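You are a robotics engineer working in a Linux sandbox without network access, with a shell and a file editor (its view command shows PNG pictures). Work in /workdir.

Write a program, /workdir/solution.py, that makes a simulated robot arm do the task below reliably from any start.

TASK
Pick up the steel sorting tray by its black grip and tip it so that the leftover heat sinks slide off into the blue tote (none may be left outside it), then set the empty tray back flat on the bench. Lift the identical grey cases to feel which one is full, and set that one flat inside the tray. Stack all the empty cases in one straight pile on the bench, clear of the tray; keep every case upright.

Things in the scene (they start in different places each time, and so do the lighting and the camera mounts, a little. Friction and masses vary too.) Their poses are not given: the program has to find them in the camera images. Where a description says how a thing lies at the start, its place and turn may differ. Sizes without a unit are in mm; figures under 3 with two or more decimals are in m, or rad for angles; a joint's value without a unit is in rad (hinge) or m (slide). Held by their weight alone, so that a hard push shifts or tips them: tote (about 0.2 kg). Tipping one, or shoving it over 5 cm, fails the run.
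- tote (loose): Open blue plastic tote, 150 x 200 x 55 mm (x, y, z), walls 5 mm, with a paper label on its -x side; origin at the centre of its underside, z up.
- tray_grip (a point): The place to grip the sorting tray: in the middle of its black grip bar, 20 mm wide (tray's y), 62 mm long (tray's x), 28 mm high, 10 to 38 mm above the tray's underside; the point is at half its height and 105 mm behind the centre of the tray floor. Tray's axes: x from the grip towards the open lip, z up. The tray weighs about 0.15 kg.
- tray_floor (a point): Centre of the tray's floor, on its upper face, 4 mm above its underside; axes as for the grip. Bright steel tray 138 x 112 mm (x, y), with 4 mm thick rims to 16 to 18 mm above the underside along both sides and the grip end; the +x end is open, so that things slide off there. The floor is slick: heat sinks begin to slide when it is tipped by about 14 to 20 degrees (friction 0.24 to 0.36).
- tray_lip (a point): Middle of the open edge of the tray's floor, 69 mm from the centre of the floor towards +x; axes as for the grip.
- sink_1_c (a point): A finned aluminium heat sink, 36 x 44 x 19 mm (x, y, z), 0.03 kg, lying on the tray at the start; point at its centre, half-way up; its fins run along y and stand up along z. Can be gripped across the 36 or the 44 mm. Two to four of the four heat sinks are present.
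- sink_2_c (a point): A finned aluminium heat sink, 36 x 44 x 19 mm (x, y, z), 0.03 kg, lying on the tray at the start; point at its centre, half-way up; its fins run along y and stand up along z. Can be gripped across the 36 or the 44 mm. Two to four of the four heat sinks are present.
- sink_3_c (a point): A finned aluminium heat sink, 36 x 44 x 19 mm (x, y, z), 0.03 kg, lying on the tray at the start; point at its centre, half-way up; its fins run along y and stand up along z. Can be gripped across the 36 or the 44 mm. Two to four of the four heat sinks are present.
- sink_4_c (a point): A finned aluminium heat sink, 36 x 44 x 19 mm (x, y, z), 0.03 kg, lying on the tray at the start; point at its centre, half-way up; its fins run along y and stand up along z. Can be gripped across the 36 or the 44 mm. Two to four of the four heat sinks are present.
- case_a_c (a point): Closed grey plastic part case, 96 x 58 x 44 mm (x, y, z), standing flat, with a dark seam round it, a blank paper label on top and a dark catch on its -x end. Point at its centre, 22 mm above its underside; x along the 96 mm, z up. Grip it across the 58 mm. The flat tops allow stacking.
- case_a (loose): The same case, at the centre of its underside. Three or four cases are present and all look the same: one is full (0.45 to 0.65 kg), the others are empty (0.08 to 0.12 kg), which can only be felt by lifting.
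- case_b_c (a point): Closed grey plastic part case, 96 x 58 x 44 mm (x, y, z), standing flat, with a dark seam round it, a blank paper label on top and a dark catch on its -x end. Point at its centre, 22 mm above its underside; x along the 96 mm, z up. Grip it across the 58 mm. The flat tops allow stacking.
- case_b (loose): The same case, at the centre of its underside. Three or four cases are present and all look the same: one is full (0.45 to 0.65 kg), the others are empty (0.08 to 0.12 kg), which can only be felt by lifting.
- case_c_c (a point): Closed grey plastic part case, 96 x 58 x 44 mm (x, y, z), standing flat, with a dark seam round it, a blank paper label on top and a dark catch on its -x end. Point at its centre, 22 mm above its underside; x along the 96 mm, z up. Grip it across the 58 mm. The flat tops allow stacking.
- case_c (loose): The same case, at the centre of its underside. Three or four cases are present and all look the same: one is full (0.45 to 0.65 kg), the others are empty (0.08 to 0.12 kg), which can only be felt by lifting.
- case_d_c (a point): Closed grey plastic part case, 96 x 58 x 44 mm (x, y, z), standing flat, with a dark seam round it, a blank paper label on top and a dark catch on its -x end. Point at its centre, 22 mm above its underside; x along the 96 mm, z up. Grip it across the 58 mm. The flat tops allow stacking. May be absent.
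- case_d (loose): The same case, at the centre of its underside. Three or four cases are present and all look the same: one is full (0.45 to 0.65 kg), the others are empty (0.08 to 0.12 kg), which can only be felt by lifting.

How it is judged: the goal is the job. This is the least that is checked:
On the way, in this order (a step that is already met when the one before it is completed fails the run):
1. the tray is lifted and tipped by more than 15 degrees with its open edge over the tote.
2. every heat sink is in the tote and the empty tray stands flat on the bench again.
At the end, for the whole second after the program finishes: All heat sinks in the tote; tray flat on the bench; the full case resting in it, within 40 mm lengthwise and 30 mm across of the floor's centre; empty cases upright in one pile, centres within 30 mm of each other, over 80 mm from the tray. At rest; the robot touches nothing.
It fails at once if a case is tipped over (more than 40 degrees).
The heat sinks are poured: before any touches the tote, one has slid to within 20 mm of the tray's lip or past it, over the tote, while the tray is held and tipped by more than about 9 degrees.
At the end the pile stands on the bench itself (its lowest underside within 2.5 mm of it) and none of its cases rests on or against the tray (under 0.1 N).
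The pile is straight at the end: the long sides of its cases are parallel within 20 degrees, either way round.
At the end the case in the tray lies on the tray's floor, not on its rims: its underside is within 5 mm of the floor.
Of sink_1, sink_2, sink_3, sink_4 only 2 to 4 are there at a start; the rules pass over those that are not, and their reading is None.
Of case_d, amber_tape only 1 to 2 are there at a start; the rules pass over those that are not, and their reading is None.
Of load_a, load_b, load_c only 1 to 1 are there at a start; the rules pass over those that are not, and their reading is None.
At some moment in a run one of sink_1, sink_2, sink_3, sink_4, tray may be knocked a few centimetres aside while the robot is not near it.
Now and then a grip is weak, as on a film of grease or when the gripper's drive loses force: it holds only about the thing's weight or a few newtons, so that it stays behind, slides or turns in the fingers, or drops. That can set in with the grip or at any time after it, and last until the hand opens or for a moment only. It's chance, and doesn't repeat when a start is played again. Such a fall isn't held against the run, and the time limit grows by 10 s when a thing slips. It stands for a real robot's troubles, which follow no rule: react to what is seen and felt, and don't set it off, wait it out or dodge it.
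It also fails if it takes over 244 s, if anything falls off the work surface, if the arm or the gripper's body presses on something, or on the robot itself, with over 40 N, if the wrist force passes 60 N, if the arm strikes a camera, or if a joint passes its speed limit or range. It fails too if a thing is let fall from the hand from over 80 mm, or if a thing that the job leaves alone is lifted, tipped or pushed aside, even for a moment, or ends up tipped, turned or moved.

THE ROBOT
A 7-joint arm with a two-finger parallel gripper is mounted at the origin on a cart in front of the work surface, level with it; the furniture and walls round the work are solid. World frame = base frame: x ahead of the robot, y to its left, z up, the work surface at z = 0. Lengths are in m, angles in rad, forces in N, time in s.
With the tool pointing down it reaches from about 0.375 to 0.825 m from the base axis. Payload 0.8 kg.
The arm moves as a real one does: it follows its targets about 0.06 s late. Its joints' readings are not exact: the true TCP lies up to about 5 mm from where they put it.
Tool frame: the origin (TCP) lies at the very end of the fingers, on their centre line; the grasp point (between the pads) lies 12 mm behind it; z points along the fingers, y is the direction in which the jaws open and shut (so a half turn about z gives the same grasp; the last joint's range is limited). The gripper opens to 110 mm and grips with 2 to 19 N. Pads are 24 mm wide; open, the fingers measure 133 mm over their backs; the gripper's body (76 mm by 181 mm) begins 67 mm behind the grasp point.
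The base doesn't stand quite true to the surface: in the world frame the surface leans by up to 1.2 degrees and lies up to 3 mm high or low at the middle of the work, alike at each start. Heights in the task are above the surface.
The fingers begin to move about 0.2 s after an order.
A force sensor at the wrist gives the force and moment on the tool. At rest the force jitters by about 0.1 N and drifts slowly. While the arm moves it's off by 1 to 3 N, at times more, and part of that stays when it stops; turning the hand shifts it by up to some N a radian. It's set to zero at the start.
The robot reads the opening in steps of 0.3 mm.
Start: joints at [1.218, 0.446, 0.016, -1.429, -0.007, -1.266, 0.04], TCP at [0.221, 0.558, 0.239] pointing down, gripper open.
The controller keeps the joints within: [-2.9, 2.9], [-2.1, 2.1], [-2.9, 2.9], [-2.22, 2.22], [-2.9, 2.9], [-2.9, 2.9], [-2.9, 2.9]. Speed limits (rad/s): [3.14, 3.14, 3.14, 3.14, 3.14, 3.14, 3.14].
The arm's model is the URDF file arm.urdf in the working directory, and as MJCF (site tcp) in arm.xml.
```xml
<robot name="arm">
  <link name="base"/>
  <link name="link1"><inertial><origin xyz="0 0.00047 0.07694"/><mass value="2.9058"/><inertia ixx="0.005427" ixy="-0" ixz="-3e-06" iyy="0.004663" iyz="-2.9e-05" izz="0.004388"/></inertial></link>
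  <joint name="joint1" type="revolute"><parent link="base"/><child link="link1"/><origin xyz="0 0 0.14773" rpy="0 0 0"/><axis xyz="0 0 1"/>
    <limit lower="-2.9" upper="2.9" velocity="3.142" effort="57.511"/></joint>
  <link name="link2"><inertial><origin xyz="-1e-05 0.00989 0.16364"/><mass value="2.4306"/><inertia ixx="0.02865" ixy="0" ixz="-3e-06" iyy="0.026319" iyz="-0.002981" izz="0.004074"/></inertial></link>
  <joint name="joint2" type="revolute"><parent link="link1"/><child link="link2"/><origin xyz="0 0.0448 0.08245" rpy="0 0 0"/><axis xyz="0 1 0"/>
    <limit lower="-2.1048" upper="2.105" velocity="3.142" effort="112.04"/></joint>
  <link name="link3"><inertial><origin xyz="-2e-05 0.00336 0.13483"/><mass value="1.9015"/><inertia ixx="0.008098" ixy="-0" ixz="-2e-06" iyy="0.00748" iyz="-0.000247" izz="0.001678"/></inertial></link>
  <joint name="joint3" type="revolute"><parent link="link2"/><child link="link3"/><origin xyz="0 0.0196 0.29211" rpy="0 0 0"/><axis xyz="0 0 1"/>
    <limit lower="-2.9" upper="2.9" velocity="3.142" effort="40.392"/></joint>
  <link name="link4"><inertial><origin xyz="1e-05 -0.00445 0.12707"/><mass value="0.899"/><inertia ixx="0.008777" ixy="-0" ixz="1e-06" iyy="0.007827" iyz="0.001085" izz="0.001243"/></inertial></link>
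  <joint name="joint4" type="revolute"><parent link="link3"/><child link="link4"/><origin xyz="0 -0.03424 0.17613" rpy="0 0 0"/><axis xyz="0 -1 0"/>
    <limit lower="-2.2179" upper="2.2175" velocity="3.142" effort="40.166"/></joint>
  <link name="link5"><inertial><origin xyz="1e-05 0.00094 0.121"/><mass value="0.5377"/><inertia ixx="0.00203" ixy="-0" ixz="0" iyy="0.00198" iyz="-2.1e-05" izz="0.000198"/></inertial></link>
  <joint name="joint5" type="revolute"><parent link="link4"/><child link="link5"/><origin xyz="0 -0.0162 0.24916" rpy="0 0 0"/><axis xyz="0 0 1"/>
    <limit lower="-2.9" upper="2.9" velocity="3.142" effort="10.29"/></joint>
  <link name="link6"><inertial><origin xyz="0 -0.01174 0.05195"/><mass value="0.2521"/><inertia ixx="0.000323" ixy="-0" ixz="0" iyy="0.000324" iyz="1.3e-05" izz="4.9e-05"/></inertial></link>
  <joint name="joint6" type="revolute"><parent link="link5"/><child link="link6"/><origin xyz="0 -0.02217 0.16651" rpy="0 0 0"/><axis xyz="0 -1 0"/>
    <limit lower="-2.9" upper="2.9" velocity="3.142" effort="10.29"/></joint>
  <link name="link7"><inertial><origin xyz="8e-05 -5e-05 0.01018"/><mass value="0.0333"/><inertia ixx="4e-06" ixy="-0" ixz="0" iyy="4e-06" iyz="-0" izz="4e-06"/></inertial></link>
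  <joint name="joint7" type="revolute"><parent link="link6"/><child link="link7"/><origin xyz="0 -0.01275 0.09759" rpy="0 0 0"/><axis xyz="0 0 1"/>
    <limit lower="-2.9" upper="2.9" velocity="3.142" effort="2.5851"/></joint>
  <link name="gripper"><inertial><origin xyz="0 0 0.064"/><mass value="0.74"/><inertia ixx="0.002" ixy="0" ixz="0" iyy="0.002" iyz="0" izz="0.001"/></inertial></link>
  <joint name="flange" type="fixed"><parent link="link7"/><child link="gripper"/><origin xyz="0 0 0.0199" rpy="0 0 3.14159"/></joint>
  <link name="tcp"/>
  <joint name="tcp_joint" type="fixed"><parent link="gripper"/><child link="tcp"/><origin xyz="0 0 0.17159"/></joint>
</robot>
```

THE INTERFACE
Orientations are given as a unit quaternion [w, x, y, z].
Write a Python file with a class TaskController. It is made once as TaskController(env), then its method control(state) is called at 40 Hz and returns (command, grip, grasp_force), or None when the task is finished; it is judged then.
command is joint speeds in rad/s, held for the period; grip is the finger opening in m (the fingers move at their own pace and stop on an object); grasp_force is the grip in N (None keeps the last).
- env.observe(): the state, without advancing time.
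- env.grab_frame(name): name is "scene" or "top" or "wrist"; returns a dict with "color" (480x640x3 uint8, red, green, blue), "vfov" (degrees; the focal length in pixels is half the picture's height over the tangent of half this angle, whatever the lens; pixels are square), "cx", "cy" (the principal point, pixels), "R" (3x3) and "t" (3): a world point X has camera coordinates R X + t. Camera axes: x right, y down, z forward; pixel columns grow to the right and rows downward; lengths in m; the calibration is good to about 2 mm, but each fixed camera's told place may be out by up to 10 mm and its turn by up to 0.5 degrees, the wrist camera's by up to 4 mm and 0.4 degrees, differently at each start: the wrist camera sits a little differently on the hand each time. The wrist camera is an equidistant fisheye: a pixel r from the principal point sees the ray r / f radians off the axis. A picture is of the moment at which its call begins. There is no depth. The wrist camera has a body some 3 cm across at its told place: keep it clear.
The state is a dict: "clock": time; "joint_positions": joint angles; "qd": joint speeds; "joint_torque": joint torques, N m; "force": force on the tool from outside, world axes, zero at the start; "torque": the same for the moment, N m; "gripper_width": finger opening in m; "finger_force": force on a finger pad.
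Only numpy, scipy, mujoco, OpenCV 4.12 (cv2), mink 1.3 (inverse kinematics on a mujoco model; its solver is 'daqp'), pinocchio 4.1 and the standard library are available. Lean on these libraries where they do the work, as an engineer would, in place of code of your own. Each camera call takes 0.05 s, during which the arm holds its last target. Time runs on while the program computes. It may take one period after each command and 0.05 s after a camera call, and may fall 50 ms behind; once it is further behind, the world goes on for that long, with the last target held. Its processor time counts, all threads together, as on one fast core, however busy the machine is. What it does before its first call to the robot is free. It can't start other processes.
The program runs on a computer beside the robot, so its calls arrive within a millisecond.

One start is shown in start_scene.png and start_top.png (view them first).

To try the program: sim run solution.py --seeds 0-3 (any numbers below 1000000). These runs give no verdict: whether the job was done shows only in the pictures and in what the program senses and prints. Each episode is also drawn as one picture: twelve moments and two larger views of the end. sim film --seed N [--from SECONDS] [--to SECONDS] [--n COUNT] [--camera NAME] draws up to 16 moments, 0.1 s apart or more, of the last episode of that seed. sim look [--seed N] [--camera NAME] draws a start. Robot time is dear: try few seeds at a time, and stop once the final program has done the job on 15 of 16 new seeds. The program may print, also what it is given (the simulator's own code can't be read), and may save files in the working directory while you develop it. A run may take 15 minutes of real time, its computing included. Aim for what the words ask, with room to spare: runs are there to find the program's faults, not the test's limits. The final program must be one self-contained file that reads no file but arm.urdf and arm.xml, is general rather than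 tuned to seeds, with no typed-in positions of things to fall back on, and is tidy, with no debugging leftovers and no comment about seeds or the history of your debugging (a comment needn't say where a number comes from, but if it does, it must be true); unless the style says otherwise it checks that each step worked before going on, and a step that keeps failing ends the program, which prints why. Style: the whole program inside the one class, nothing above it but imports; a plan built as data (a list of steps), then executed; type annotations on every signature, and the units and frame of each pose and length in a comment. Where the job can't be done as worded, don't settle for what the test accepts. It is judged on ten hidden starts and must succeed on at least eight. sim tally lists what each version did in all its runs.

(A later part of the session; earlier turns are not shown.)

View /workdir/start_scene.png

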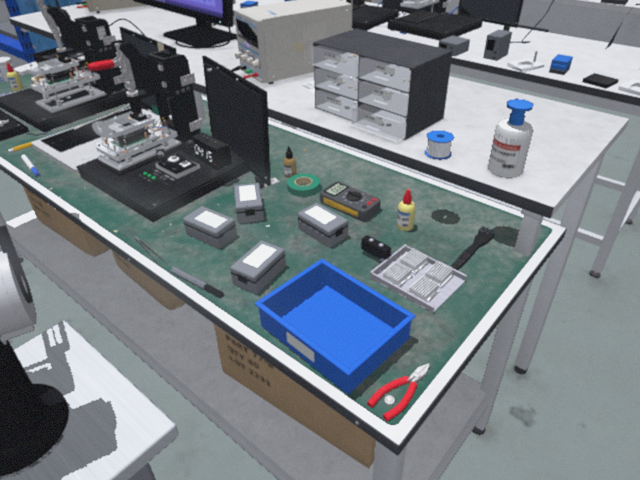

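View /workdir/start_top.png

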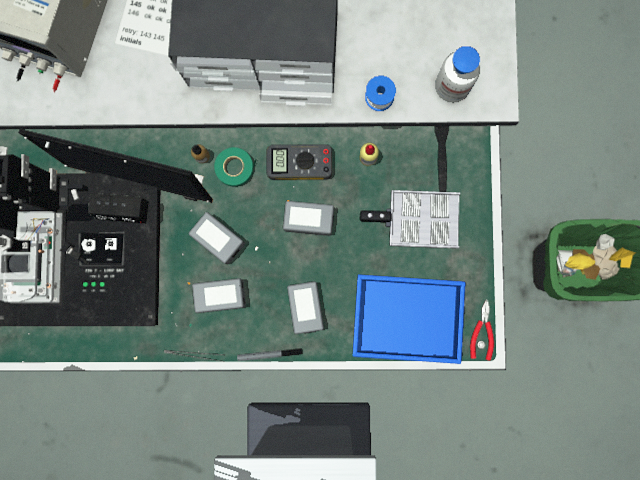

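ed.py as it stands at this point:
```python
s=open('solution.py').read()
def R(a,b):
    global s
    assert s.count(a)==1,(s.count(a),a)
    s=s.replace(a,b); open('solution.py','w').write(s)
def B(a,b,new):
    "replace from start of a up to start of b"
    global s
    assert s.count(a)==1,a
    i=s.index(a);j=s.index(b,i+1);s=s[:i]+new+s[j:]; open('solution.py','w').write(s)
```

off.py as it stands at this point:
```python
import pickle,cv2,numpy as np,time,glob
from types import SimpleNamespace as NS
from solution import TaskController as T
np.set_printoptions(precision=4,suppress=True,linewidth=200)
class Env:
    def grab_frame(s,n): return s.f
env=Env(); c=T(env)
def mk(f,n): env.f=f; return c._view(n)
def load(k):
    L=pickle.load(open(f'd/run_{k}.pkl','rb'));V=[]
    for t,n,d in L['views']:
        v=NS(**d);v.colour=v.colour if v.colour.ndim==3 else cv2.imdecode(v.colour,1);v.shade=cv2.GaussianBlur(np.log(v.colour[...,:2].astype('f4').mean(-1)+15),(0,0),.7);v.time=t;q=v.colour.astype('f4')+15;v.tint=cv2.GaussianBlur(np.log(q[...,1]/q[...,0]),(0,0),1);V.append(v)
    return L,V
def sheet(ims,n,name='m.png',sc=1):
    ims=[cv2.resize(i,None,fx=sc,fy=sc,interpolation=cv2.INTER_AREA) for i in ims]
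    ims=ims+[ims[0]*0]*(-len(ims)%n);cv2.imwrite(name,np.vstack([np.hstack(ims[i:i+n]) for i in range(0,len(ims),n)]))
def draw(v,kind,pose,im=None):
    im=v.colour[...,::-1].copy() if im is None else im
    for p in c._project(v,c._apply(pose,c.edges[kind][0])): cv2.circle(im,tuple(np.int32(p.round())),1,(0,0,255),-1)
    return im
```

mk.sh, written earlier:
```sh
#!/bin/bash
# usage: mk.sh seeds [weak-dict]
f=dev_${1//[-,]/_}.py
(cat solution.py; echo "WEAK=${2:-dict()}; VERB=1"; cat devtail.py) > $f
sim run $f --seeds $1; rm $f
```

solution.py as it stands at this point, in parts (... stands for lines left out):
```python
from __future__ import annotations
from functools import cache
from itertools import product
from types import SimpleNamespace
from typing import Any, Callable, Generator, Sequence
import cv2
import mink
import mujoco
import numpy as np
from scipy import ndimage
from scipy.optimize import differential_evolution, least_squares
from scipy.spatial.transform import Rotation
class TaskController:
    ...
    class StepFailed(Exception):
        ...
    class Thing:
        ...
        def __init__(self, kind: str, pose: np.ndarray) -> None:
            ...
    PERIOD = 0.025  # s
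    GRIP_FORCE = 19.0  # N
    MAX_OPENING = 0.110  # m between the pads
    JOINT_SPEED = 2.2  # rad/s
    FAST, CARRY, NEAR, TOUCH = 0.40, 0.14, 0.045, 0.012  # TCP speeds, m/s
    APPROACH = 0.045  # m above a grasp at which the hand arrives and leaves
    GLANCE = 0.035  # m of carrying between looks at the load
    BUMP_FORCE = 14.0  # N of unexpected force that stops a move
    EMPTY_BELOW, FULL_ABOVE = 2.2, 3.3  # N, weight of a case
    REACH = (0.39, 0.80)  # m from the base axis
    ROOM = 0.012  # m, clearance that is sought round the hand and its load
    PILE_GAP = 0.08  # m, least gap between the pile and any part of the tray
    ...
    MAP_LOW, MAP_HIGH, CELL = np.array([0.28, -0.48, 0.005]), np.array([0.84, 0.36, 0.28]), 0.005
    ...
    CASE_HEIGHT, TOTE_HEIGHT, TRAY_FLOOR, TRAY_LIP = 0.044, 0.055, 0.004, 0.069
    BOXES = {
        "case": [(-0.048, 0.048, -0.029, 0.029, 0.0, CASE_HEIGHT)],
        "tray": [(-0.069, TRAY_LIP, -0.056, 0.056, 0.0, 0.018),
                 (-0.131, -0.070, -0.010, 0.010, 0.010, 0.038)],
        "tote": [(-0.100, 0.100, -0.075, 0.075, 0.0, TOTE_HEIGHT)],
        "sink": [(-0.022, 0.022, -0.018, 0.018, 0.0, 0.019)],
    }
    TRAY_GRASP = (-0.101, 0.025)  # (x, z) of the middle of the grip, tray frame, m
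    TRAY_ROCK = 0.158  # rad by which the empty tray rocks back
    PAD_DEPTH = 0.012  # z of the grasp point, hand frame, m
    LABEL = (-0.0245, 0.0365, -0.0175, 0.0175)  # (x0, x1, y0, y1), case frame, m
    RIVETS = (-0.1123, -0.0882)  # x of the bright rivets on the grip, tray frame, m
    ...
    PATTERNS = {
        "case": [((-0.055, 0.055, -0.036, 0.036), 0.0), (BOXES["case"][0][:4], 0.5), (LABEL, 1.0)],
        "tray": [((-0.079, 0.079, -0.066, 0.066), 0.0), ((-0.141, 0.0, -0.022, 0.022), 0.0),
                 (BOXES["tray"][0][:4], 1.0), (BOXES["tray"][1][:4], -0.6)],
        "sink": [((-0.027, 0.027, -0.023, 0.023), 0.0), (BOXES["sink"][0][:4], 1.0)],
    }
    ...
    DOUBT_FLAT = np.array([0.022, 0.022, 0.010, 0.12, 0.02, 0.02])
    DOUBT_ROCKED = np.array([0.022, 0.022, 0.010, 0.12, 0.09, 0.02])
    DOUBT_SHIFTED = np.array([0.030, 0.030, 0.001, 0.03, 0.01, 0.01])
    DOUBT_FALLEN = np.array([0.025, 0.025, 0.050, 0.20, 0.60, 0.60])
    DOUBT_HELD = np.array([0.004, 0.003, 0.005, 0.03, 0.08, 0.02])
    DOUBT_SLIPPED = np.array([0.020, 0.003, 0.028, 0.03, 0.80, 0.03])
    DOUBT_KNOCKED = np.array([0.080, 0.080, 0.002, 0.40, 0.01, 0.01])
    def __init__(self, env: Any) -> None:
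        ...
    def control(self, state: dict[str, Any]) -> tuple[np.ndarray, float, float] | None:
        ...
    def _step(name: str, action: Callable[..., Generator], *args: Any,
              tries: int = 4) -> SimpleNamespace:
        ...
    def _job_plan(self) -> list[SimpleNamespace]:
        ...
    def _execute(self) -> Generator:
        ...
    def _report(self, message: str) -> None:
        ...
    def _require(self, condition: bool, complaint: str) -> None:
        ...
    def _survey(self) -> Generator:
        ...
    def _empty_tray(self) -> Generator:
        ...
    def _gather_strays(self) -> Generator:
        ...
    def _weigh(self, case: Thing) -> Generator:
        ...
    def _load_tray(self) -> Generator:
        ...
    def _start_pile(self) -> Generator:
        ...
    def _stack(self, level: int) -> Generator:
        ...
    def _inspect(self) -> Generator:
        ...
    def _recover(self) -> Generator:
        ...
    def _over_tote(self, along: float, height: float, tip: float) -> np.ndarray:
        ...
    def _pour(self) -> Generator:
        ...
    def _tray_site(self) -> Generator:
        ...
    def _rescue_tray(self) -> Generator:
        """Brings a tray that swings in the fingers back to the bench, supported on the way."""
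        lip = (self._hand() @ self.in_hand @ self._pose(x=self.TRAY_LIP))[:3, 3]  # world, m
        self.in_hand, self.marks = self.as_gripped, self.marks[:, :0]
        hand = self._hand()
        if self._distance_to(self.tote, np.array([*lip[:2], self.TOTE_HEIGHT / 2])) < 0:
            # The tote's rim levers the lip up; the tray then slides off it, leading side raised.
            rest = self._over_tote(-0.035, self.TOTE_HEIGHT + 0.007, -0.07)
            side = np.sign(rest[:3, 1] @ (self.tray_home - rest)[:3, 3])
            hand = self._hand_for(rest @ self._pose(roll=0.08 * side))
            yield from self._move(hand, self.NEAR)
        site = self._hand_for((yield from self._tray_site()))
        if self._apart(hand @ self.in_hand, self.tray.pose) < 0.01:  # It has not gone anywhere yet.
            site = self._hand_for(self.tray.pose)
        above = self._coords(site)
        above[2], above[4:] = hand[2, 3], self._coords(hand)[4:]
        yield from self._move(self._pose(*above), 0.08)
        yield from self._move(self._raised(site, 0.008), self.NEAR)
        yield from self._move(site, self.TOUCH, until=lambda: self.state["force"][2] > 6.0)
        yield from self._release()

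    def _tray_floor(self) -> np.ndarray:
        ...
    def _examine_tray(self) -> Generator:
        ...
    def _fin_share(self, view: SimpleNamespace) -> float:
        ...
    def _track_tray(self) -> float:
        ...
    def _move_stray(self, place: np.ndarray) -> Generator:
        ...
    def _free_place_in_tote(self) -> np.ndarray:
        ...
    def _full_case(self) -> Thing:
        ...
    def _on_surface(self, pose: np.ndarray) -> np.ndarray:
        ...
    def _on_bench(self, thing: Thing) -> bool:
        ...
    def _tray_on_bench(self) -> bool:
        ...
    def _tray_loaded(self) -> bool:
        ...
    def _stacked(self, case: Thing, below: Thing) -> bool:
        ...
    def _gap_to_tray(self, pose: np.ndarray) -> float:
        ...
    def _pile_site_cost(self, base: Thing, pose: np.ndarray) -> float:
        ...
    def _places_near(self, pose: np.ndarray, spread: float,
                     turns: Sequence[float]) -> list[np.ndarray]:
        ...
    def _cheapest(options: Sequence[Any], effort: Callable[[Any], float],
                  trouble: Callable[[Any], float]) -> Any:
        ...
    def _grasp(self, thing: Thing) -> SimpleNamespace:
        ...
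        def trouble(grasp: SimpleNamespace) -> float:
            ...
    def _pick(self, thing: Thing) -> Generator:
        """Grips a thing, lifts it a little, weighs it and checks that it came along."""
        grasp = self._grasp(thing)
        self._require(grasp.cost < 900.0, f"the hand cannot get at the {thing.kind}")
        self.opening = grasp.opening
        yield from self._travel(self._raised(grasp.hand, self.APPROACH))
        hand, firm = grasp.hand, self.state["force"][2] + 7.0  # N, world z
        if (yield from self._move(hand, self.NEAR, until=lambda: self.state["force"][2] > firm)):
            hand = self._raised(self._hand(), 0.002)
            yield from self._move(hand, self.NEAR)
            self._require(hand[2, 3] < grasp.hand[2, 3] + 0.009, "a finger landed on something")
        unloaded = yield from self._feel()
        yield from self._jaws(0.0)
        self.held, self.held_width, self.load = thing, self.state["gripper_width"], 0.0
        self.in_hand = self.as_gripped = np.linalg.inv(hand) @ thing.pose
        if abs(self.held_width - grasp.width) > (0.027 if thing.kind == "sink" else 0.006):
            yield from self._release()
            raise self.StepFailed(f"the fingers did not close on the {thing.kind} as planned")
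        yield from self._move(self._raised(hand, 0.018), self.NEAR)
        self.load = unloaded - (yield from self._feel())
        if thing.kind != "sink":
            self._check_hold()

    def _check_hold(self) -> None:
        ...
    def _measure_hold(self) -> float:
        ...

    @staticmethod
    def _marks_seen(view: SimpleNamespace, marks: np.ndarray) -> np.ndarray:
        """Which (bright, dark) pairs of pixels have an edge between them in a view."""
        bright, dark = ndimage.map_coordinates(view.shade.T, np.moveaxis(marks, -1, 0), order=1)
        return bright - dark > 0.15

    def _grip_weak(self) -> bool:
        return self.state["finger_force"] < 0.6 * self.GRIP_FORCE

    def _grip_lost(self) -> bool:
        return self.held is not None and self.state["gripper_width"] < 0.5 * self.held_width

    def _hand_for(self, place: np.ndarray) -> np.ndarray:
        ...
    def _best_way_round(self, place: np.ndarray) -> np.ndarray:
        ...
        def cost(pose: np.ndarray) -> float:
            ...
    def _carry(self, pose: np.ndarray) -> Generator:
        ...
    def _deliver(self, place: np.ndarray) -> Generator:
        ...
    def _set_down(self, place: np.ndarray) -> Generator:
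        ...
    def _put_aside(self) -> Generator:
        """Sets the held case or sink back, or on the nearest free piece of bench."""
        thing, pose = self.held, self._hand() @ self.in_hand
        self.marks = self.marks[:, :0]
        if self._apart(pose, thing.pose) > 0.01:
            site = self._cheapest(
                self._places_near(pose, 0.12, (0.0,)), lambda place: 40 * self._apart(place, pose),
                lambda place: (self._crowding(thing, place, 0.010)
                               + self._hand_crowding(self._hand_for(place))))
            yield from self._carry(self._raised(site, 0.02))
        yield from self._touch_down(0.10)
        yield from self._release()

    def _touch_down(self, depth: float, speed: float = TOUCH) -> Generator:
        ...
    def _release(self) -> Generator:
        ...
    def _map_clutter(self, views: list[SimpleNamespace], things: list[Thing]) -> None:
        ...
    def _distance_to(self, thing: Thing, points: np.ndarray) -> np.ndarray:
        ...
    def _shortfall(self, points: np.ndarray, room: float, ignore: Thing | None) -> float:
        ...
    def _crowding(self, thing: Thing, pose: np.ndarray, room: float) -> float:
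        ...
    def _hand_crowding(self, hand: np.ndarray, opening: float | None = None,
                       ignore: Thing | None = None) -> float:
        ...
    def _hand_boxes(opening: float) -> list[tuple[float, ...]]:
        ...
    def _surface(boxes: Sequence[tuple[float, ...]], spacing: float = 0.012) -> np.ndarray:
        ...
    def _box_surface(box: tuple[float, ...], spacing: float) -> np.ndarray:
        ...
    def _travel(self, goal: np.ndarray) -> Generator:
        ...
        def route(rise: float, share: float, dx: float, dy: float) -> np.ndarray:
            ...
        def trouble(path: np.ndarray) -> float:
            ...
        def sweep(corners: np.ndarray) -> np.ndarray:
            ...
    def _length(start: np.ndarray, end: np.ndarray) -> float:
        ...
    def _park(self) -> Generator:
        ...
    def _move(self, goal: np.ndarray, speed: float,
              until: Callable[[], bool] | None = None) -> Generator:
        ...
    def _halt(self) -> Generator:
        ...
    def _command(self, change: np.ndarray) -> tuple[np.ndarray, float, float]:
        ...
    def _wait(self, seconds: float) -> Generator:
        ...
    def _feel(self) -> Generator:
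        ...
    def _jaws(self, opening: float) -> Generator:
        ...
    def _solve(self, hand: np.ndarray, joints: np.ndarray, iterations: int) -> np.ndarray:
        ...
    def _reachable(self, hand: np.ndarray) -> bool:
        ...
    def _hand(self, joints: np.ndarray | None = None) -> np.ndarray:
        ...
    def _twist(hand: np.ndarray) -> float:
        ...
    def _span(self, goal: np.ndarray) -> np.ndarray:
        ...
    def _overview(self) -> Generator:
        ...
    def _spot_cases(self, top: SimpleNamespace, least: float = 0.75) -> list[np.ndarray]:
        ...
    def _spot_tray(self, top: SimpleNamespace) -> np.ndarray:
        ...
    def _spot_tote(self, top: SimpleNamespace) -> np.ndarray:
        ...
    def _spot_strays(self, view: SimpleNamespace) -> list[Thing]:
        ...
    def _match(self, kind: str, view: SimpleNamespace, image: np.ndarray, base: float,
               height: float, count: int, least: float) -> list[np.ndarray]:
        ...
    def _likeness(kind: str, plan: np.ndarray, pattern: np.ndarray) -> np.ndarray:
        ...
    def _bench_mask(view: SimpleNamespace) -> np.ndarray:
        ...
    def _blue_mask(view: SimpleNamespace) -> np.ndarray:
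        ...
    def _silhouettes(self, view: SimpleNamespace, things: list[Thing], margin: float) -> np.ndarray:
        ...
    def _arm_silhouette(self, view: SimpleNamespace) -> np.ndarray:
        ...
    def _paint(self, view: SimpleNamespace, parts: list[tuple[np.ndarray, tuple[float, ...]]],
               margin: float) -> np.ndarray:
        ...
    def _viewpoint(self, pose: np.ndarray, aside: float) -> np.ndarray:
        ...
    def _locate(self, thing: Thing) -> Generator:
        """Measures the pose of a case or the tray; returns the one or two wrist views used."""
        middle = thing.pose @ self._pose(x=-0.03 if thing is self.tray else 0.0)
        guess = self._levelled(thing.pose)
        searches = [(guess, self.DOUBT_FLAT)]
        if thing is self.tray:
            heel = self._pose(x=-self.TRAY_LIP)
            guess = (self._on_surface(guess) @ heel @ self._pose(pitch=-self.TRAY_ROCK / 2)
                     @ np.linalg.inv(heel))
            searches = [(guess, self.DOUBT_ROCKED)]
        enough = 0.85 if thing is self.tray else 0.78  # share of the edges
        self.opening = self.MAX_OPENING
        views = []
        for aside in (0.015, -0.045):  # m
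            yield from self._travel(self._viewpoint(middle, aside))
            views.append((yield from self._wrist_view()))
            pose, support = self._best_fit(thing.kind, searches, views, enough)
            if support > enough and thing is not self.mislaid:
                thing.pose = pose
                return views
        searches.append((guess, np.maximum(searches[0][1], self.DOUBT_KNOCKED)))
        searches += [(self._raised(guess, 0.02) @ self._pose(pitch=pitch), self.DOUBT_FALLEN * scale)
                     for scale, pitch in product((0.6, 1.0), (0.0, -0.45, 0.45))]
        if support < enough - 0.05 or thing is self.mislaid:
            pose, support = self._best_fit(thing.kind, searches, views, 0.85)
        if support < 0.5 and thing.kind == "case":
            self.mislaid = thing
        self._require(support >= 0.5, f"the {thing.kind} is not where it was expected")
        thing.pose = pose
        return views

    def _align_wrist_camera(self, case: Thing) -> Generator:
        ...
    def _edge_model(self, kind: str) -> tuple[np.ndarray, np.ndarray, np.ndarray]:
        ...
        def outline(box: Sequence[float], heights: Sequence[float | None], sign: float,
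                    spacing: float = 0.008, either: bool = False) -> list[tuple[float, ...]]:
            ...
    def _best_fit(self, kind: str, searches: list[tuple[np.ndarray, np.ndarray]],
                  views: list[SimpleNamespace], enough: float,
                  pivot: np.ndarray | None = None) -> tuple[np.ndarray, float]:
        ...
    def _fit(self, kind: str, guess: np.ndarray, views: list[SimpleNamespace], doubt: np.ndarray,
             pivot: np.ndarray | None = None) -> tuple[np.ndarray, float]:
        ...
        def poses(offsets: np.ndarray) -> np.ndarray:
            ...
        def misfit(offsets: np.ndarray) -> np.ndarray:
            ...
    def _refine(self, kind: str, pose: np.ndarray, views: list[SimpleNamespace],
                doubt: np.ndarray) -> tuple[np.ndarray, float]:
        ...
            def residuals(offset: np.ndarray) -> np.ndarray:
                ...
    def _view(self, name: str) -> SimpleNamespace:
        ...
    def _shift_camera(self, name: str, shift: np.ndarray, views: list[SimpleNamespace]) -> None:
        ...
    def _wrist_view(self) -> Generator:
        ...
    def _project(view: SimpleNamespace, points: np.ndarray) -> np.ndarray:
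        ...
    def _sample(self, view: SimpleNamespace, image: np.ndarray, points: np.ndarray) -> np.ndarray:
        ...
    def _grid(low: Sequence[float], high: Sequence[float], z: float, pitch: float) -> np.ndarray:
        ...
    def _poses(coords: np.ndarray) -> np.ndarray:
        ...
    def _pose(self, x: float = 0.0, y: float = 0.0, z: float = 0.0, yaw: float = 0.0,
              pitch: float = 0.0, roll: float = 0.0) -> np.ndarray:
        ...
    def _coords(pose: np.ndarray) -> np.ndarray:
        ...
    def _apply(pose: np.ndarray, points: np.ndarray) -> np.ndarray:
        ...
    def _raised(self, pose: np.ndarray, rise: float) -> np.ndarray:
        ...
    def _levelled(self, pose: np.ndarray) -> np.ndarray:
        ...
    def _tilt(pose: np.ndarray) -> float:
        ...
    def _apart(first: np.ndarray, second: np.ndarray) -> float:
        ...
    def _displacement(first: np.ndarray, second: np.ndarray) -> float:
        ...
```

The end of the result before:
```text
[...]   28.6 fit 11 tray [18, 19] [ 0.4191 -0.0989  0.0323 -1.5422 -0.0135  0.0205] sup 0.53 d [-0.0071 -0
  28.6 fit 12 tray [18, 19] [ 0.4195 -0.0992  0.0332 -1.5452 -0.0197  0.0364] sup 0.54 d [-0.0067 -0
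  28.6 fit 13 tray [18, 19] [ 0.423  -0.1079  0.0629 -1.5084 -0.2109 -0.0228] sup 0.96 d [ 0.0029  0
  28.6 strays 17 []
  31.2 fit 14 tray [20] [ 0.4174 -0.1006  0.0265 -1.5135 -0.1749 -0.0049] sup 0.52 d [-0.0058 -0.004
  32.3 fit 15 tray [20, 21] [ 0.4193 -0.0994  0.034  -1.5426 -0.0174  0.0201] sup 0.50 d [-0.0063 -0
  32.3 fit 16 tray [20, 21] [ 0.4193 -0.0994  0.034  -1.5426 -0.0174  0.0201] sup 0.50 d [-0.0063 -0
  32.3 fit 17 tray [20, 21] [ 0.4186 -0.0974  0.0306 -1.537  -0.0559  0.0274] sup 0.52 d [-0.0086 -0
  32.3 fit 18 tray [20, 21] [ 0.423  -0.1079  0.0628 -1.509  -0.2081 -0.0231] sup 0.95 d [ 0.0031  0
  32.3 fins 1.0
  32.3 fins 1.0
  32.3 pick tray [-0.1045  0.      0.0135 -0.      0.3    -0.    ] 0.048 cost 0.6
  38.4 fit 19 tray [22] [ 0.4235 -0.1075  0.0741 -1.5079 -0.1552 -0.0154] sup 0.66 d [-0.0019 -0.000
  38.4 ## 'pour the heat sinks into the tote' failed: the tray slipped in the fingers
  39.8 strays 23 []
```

```bash
cd /workdir; python - <<'E'
from ed import *
R('''        """Sets the held case or sink back, or on the nearest free piece of bench."""''','''        """Lowers the held case or sink where it has a proper place, or else on free bench."""''')
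R('''        if self._apart(pose, thing.pose) > 0.01:
''','''        places = [thing.pose, *(top.pose for top in self.pile[-1:] if not thing.full)]
        if thing.full:
            places.append(self._tray_floor())
        if min(self._displacement(pose @ self._pose(yaw=turn), place)
               for place, turn in product(places, (0.0, np.pi))) > 0.016:
''')
R('''            hand = self._hand_for(rest @ self._pose(roll=0.08 * side))
            yield from self._move(hand, self.NEAR)
''','''            yield from self._move(self._hand_for(rest @ self._pose(roll=0.08 * side)), self.NEAR,
                                  until=self._pressing)
            hand = self._hand()
''')
R('until=lambda: self.state["force"][2] > 6.0','until=self._pressing')
R('''        yield from self._move(self._raised(site, 0.008), self.NEAR)
''','''        yield from self._move(self._raised(site, 0.008), self.NEAR, until=self._pressing)
''')
R('''        hand, firm = grasp.hand, self.state["force"][2] + 7.0  # N, world z
        if (yield from self._move(hand, self.NEAR, until=lambda: self.state["force"][2] > firm)):''','''        hand = grasp.hand
        if (yield from self._move(hand, self.NEAR, until=self._pressing)):''')
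R('''    def _grip_weak''','''    def _pressing(self) -> bool:
        return self.state["force"][2] > 6.5  # N, world z

    def _grip_weak''')
R('''        searches.append((guess, np.maximum(searches[0][1], self.DOUBT_KNOCKED)))''','''        searches += [(thing.pose, self.DOUBT_FALLEN / 3),
                     (guess, np.maximum(searches[0][1], self.DOUBT_KNOCKED))]''')
R("self._raised(guess, 0.02) @","self._raised(guess, 0.025) @")
E
./mk.sh 8-11; python - <<'E'
import cv2,numpy as np,glob,os
fs=sorted(glob.glob('/workdir/pics/film_*'),key=os.path.getmtime)[-7:]
ims=[]
for f in fs:
    im=cv2.imread(f)[760:1040,680:1110].copy();cv2.putText(im,f.split('_')[-1][:-4],(5,270),0,.8,(0,255,255),2);ims.append(im)
ims+=[ims[0]*0]
cv2.imwrite('/workdir/m.png',np.vstack([np.hstack(ims[:4]),np.hstack(ims[4:])]))
E
```

View /workdir/m.png

```text
seed 8: ran (144.72 s, 11.97 s of it while the program computed)
  peaks (forces smoothed over 0.04 s; joint_speed as a share of its limit): {'wrist_N': 9.8, 'joint_speed': 0.7}
  printed:
    key 651943
    [ 10.3 s] found the tray, the tote and 4 cases
    [ 35.0 s] the empty tray was set down flat, but has rocked back on to its grip
    [ 45.5 s] the case weighs 1.6 N: empty
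    [ 54.4 s] the case weighs 1.1 N: empty
    [ 66.3 s] 'weigh case 3' failed: the case slipped in the fingers
    [ 90.5 s] the case weighs 5.5 N: full
    [142.3 s] job done
seed 9: ran (113.09 s, 6.64 s of it while the program computed)
  peaks (forces smoothed over 0.04 s; joint_speed as a share of its limit): {'wrist_N': 8.62, 'joint_speed': 0.7}
  printed:
    key 550930
    [ 10.2 s] found the tray, the tote and 4 cases
    [ 36.5 s] the empty tray was set down flat, but has rocked back on to its grip
    [ 47.8 s] the case weighs 1.0 N: empty
    [ 57.3 s] the case weighs 1.0 N: empty
    [ 68.4 s] the case weighs 6.0 N: full
    [110.9 s] job done
seed 10: ran (114.97 s, 7.15 s of it while the program computed)
  peaks (forces smoothed over 0.04 s; joint_speed as a share of its limit): {'wrist_N': 10.09, 'joint_speed': 0.7}
  printed:
    key 711043
    [ 10.2 s] found the tray, the tote and 4 cases
    [ 34.3 s] the empty tray was set down flat, but has rocked back on to its grip
    [ 43.9 s] the case weighs 0.9 N: empty
    [ 53.3 s] the case weighs 1.3 N: empty
    [ 69.3 s] the case weighs 6.2 N: full
    [112.8 s] job done
seed 11: ran (149.72 s, 9.2 s of it while the program computed)
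  peaks (forces smoothed over 0.04 s; joint_speed as a share of its limit): {'wrist_N': 20.15, 'joint_speed': 0.7}
  printed:
    key 723739
    [ 10.4 s] found the tray, the tote and 4 cases
    [ 33.0 s] the empty tray was set down flat, but has rocked back on to its grip
    [ 42.5 s] the case weighs 1.2 N: empty
    [ 52.0 s] the case weighs 1.2 N: empty
    [ 66.7 s] the case weighs 1.1 N: empty
    [ 77.7 s] 'weigh case 4' failed: the case slipped in the fingers
    [ 96.5 s] the case weighs 6.2 N: full
    [147.4 s] job done
seed 8 drawn, picture: /workdir/pics/film_17_8.png
seed 9 drawn, picture: /workdir/pics/film_17_9.png
seed 10 drawn, picture: /workdir/pics/film_17_10.png
seed 11 drawn, picture: /workdir/pics/film_17_11.png
4 run
```

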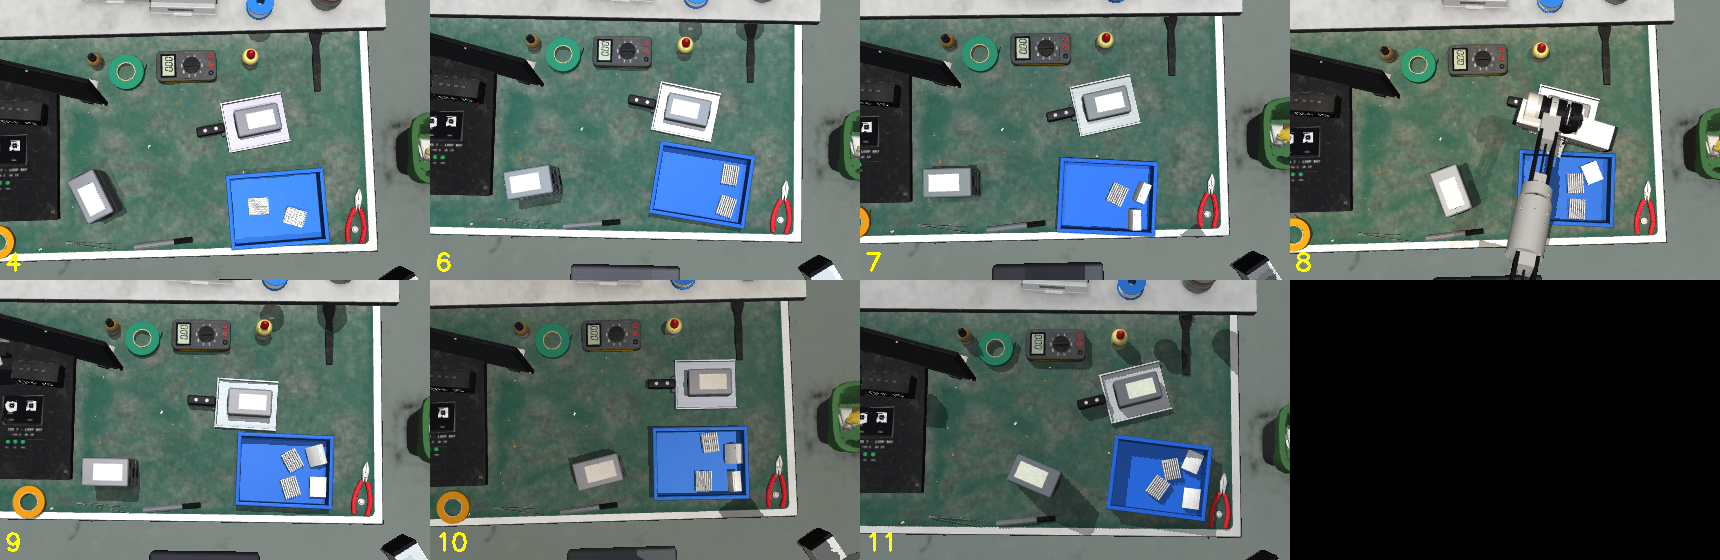

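```bash
cd /workdir; awk '$1>57 && $1<92 || $1>134' d/log_651943.txt | cut -c1-150; echo; awk '$1>54 && $1<98' d/log_723739.txt | cut -c1-150; grep -h pick d/log_{651943,550930,711043,723739}.txt; cat > ev.py <<'E'
from off import *
import sys
for k in sys.argv[1:]:
    L=pickle.load(open(f'd/run_{k}.pkl','rb'));S=L['st'];print(k);last=-9
    for i,(s,q) in enumerate(S[:-12]):
        F=np.linalg.norm(s['force'])
        dip=S[i-1][0]['finger_force']>17 and s['finger_force']<=17 and S[i+10][0]['gripper_width']<s['gripper_width']+.003
        if (F>11 or dip) and s['clock']>last+1:
            last=s['clock'];print(' dip' if dip else ' F',round(last,2),c._coords(c._hand(s['joint_positions'])),s['force'],[round(x[0]['finger_force']) for x in S[i:i+12]],s['gripper_width'])
E
python ev.py 651943 723739 550930 711043
```

```text
  57.2 release case [ 0.444   0.049  -0.0021  0.3477  0.0227  0.0064] [-1.6764  0.9476  9.7173]
  60.0 fit 28 case [44] [ 0.5945  0.1653 -0.0064 -1.2528  0.0154 -0.0246] sup 1.00 d [-0.0001 -0.0016 -0.0006 -0.0307  0.009   0.0021] 0.12s
  60.0 pick case [-0.0001 -0.021   0.0144  1.5731 -0.2479 -0.0093] 0.11 cost 28.3
  66.3 fit 29 case [45] [ 0.5917  0.1666  0.01   -1.2545 -0.0079 -0.0825] sup 0.59 d [-0.002  -0.0028 -0.0028 -0.0022 -0.0236 -0.0598] 0.15s
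  66.3 fit 30 case [45] [ 0.5926  0.1696  0.0108 -1.2551  0.0555 -0.0423] sup 0.60 d [-0.0045 -0.0011 -0.002  -0.0014  0.0398 -0.0196] 0.14s
  66.3 fit 31 case [45] [ 0.5921  0.167   0.0097 -1.2547 -0.0012 -0.072 ] sup 0.59 d [-0.0023 -0.0024 -0.003  -0.0023 -0.0169 -0.0493] 0.16s
  66.3 fit 32 case [45] [ 0.5948  0.1655 -0.0066 -1.2518 -0.0064 -0.0188] sup 0.95 d [ 0.0003  0.0001 -0.0192  0.0005 -0.0221  0.0038] 0.16s
  66.3 hold 0.02041806152792471 [ 0.0122 -0.0001 -0.0378 -1.5671 -0.0125 -0.2441] load 0.14 w 0.096016 3.1139744364190847
  66.3 ## 'weigh case 3' failed: the case slipped in the fingers
  70.3 release case [ 0.5955  0.1656 -0.037  -1.2507 -0.0075 -0.0174] [-0.4751  1.6531  4.4456]
  77.5 fit 33 tray [46] [ 0.6068 -0.1981  0.006  -1.8436 -0.1711 -0.0256] sup 1.00 d [ 0.0008 -0.0017  0.     -0.0052  0.      0.0001] 0.08s
  81.2 fit 34 case [47] [ 0.5947  0.1652 -0.0063 -1.2534  0.0155 -0.0207] sup 1.00 d [-0.0002 -0.     -0.0063 -0.0312  0.0092  0.006 ] 0.13s
  82.5 fit 35 case [47, 48] [ 0.5954  0.165  -0.0062 -1.2542  0.0059 -0.0062] sup 0.98 d [ 0.0001  0.0006 -0.0062 -0.0323 -0.0004  0.0205] 0.20s
  82.5 fit 36 case [47, 48] [ 0.5954  0.165  -0.0062 -1.2542  0.0059 -0.0062] sup 0.98 d [ 0.0001  0.0006 -0.0062 -0.0323 -0.0004  0.0205] 0.20s
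  82.5 strays 46 []
  84.1 fit 37 case [49] [ 0.5946  0.1651 -0.0065 -1.2549  0.0147 -0.0261] sup 1.00 d [-0.0003 -0.0008 -0.0003 -0.0005  0.0084  0.0006] 0.12s
  84.1 pick case [-0.0001 -0.021   0.0144  1.5729 -0.2494 -0.0087] 0.11 cost 27.6
  90.5 fit 38 case [50] [ 0.5947  0.1658  0.012  -1.2547  0.0014 -0.0212] sup 0.94 d [-0.0005 -0.     -0.0003 -0.0002 -0.0136  0.0036] 0.07s
  90.5 hold 0.001095857853390319 [ 0.0167  0.0005 -0.0195 -1.5697 -0.0051 -0.2458] load 5.52 w 0.096016 18.988457322120667
  90.5 ## the case weighs 5.5 N: full
 135.1 fit 54 tray [88] [ 0.6059 -0.1988 -0.0051 -1.8434 -0.0075 -0.0316] sup 0.98 d [ 0.0008 -0.002  -0.0001 -0.0024  0.0007 -0.0006] 0.08s
 135.1 strays 88 []
 135.1 fit 55 case [89] [ 0.6084 -0.2012 -0.0006 -1.8484  0.0049 -0.0301] sup 0.76 d [ 0.0018 -0.0012 -0.     -0.0046 -0.0015 -0.0012] 0.08s
 135.1 fit 56 case [89] [ 0.4476  0.0485  0.0857 -2.8091 -0.0185 -0.0063] sup 0.50 d [ 0.0003 -0.0013 -0.0001 -0.0063 -0.002  -0.0012] 0.07s
 135.7 fit 57 tray [90] [ 0.6059 -0.199  -0.0049 -1.8429 -0.0083 -0.03  ] sup 0.98 d [ 0.0009 -0.0019  0.0002 -0.0019 -0.0001  0.0009] 0.08s
 139.0 fit 58 case [91] [ 0.4484  0.0472  0.0858 -2.8032 -0.0159  0.0007] sup 0.98 d [-0.      0.0002 -0.     -0.0004  0.0107  0.0075] 0.14s
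 139.9 fit 59 case [91, 92] [ 0.4483  0.0467  0.0855 -2.8034 -0.0189  0.0124] sup 0.97 d [ 0.0002  0.0007 -0.0003 -0.0006  0.0077  0.0193] 0.25s
 139.9 fit 60 case [91, 92] [ 0.4483  0.0467  0.0855 -2.8034 -0.0189  0.0124] sup 0.97 d [ 0.0002  0.0007 -0.0003 -0.0006  0.0077  0.0193] 0.25s
 139.9 strays 90 []
 142.3 fit 61 case [93] [ 0.6105 -0.1997 -0.0004 -1.8443  0.0161 -0.0212] sup 0.85 d [-0.0002  0.0003  0.0002 -0.0001  0.0258  0.0046] 0.14s
 142.3 fit 62 tray [94, 95] [ 0.6081 -0.1987 -0.005  -1.8416 -0.0089 -0.0255] sup 0.90 d [ 0.0001  0.0001 -0.     -0.0006  0.0007  0.0002] 0.15s
 142.3 ## job done

  56.9 fit 20 case [38] [ 0.599   0.1696 -0.0087 -0.0957  0.0075 -0.002 ] sup 1.00 d [-0.0019  0.0006 -0.0018 -0.0084 -0.0171  0.0098] 0.12s
  56.9 pick case [ 0.0003 -0.0192  0.0151 -1.578   0.3901 -0.0185] 0.11 cost 33.4
  66.7 fit 21 case [39] [ 0.6005  0.1711  0.0109 -0.0822  0.0251 -0.0061] sup 0.91 d [ 0.0007  0.0015  0.0006  0.0134  0.0195 -0.0044] 0.09s
  66.7 hold 0.0005012488042855437 [-0.0136  0.0007 -0.0213  1.5824  0.0074 -0.3948] load 1.10 w 0.096016 18.99269789457321
  66.7 ## the case weighs 1.1 N: empty
  66.7 fit 22 case [40] [ 0.6005  0.1711  0.011  -0.084   0.0238 -0.0082] sup 0.93 d [ 0.     -0.      0.0001 -0.0018 -0.0013 -0.0021] 0.10s
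  66.7 hold 6.834084745719823e-05 [-0.0136  0.0007 -0.0213  1.5812  0.0055 -0.3969] load 1.10 w 0.096016 18.99269789457321
  68.7 release case [ 0.5998  0.1692 -0.0081 -0.0968  0.0235 -0.0116] [-0.8604 -0.4368  4.543 ]
  73.5 fit 23 case [41] [ 0.4688  0.1716 -0.0056  0.1293  0.0117 -0.0023] sup 0.99 d [-0.002   0.0004  0.0013  0.0422 -0.0149  0.0038] 0.14s
  73.5 pick case [ 0.0002  0.0001  0.014  -0.0001  0.0149 -0.0038] 0.08600000000000001 cost -0.9
  77.7 fit 24 case [42] [ 0.4758  0.1725  0.0258  0.1428  0.0847 -0.0142] sup 0.61 d [ 0.0064  0.0004  0.0126  0.0146  0.0744 -0.0119] 0.25s
  77.7 fit 25 case [42] [ 0.4679  0.1718 -0.0058  0.1275  0.0198 -0.0061] sup 0.80 d [-0.0013  0.0009 -0.0191 -0.0008  0.0095 -0.0037] 0.13s
  77.7 hold 0.0197036029749795 [-0.001   0.001  -0.0332 -0.0007 -0.0054  0.0001] load 1.04 w 0.057936 10.582131184637547
  77.7 ## 'weigh case 4' failed: the case slipped in the fingers
  81.5 release case [ 0.4681  0.1727 -0.0363  0.1294  0.0191 -0.0059] [-1.0577 -0.3809  9.9193]
  85.9 fit 26 tray [43] [ 0.6343 -0.1849  0.0037 -1.3085 -0.1561 -0.0351] sup 1.00 d [ 0.0007 -0.0015  0.     -0.0024  0.      0.0001] 0.08s
  90.1 fit 27 case [44] [ 0.469   0.1723 -0.0057  0.1311  0.01   -0.002 ] sup 0.96 d [-0.0009 -0.0001 -0.0057  0.0439 -0.0166  0.0041] 0.13s
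  91.0 fit 28 case [44, 45] [ 0.4693  0.1717 -0.0055  0.1286  0.0014 -0.0184] sup 0.98 d [-0.0006 -0.0007 -0.0055  0.0414 -0.0252 -0.0122] 0.18s
  91.0 fit 29 case [44, 45] [ 0.4693  0.1717 -0.0055  0.1286  0.0014 -0.0184] sup 0.98 d [-0.0006 -0.0007 -0.0055  0.0414 -0.0252 -0.0122] 0.18s
  91.0 strays 43 []
  92.3 fit 30 case [46] [ 0.4692  0.1724 -0.0056  0.131   0.0048 -0.0007] sup 0.98 d [ 0.      0.0007 -0.0001  0.0023 -0.0218  0.0053] 0.10s
  92.3 pick case [ 0.0003  0.0001  0.014  -0.0001  0.0218 -0.0053] 0.08600000000000001 cost -0.7
  96.5 fit 31 case [47] [ 0.4679  0.173   0.013   0.1316  0.0217 -0.0144] sup 0.83 d [-0.0019  0.0007 -0.0003  0.0006  0.0186 -0.014 ] 0.08s
  96.5 hold 0.0015610609401519107 [-0.0018  0.0007 -0.0143  0.0007 -0.0031 -0.0087] load 6.23 w 0.057936 18.996165096759796
  96.5 ## the case weighs 6.2 N: full
  13.1 pick tray [-0.101 -0.     0.013  0.     0.     0.   ] 0.048 cost 1.7
  41.3 pick case [-0.0001 -0.0001  0.014   3.1416  0.0042 -0.0049] 0.08600000000000001 cost -1.0
  50.2 pick case [-0.0001 -0.0001  0.014  -0.     -0.0062  0.0053] 0.08600000000000001 cost -1.0
  60.0 pick case [-0.0001 -0.021   0.0144  1.5731 -0.2479 -0.0093] 0.11 cost 28.3
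  84.1 pick case [-0.0001 -0.021   0.0144  1.5729 -0.2494 -0.0087] 0.11 cost 27.6
 109.0 pick case [-0.0001 -0.0001  0.014   3.1416  0.004  -0.0076] 0.08600000000000001 cost -0.9
 121.3 pick case [-0.0001 -0.0001  0.014   3.1416  0.0038 -0.0095] 0.08600000000000001 cost -1.0
  12.7 pick tray [-0.1045 -0.      0.0135  0.      0.3    -0.    ] 0.048 cost 3.6
  43.0 pick case [-0.0001  0.0001  0.014  -3.1416  0.0073  0.0047] 0.08600000000000001 cost -0.7
  52.7 pick case [-0.0001 -0.0004  0.014  -0.0002 -0.0082  0.0285] 0.08600000000000001 cost -0.8
  62.8 pick case [ 0.0168  0.0002  0.0166 -0.0094  0.5721 -0.0173] 0.08600000000000001 cost 2.0
  82.6 pick case [-0.0001 -0.0002  0.014  -0.0001 -0.0043  0.0159] 0.08600000000000001 cost -0.8
  96.0 pick case [-0.0001  0.0001  0.014  -3.1415  0.0091  0.0085] 0.08600000000000001 cost -0.8
  12.9 pick tray [-0.098   0.      0.0134 -0.     -0.25    0.    ] 0.048 cost 14.3
  39.4 pick case [-0.0001 -0.0002  0.014   3.1415  0.0043 -0.0119] 0.08600000000000001 cost -0.9
  48.6 pick case [-0.0001 -0.      0.014  -0.     -0.0063  0.0019] 0.08600000000000001 cost -0.8
  58.2 pick case [ 0.0171  0.      0.0162 -0.002   0.5917 -0.0035] 0.07400000000000001 cost 2.3
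  83.4 pick case [-0.0001 -0.0001  0.014   3.1415  0.0077 -0.0066] 0.08600000000000001 cost -0.9
  96.8 pick case [ 0.0001 -0.0001  0.014   1.5708 -0.007   0.0056] 0.11 cost 5.4
  13.1 pick tray [-0.1045 -0.      0.0135  0.      0.3     0.    ] 0.048 cost 3.6
  38.3 pick case [-0.0004  0.      0.014  -3.1415  0.0254  0.0035] 0.08600000000000001 cost -1.0
  47.4 pick case [ 0.0001 -0.0002  0.014   0.0001  0.0075  0.0169] 0.08600000000000001 cost -0.8
  56.9 pick case [ 0.0003 -0.0192  0.0151 -1.578   0.3901 -0.0185] 0.11 cost 33.4
  73.5 pick case [ 0.0002  0.0001  0.014  -0.0001  0.0149 -0.0038] 0.08600000000000001 cost -0.9
  92.3 pick case [ 0.0003  0.0001  0.014  -0.0001  0.0218 -0.0053] 0.08600000000000001 cost -0.7
 110.7 pick case [-0.0004 -0.      0.014   3.1416  0.0288 -0.0009] 0.08600000000000001 cost -1.0
 123.5 pick case [ 0.0002 -0.0191  0.0153 -1.5774  0.3835 -0.017 ] 0.11 cost 29.5
651943
 dip 65.36 [ 0.5752  0.1588  0.0084  0.3176 -0.2235  0.0063] [ 0.047   0.7189 -0.3367] [8, 4, 3, 3, 3, 3, 3, 3, 3, 3, 3, 3] 0.096016
 dip 125.15 [ 0.5952  0.0176  0.0259 -0.2657  0.0254 -0.0096] [-0.0534  0.875  -0.6743] [13, 11, 10, 10, 19, 19, 19, 19, 19, 19, 19, 19] 0.057936
723739
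 dip 76.83 [ 0.4695  0.1716  0.0084  0.1289  0.0263 -0.0062] [-0.5771 -0.2584  0.3011] [14, 12, 11, 11, 11, 11, 11, 11, 11, 11, 11, 11] 0.057936
 F 81.71 [ 0.4702  0.1709 -0.0031  0.1316  0.0247 -0.0084] [ 0.2065 -9.4862 11.9482] [6, 6, 6, 6, 7, 8, 8, 8, 8, 8, 8, 8] 0.060927999999999996
550930
711043
```

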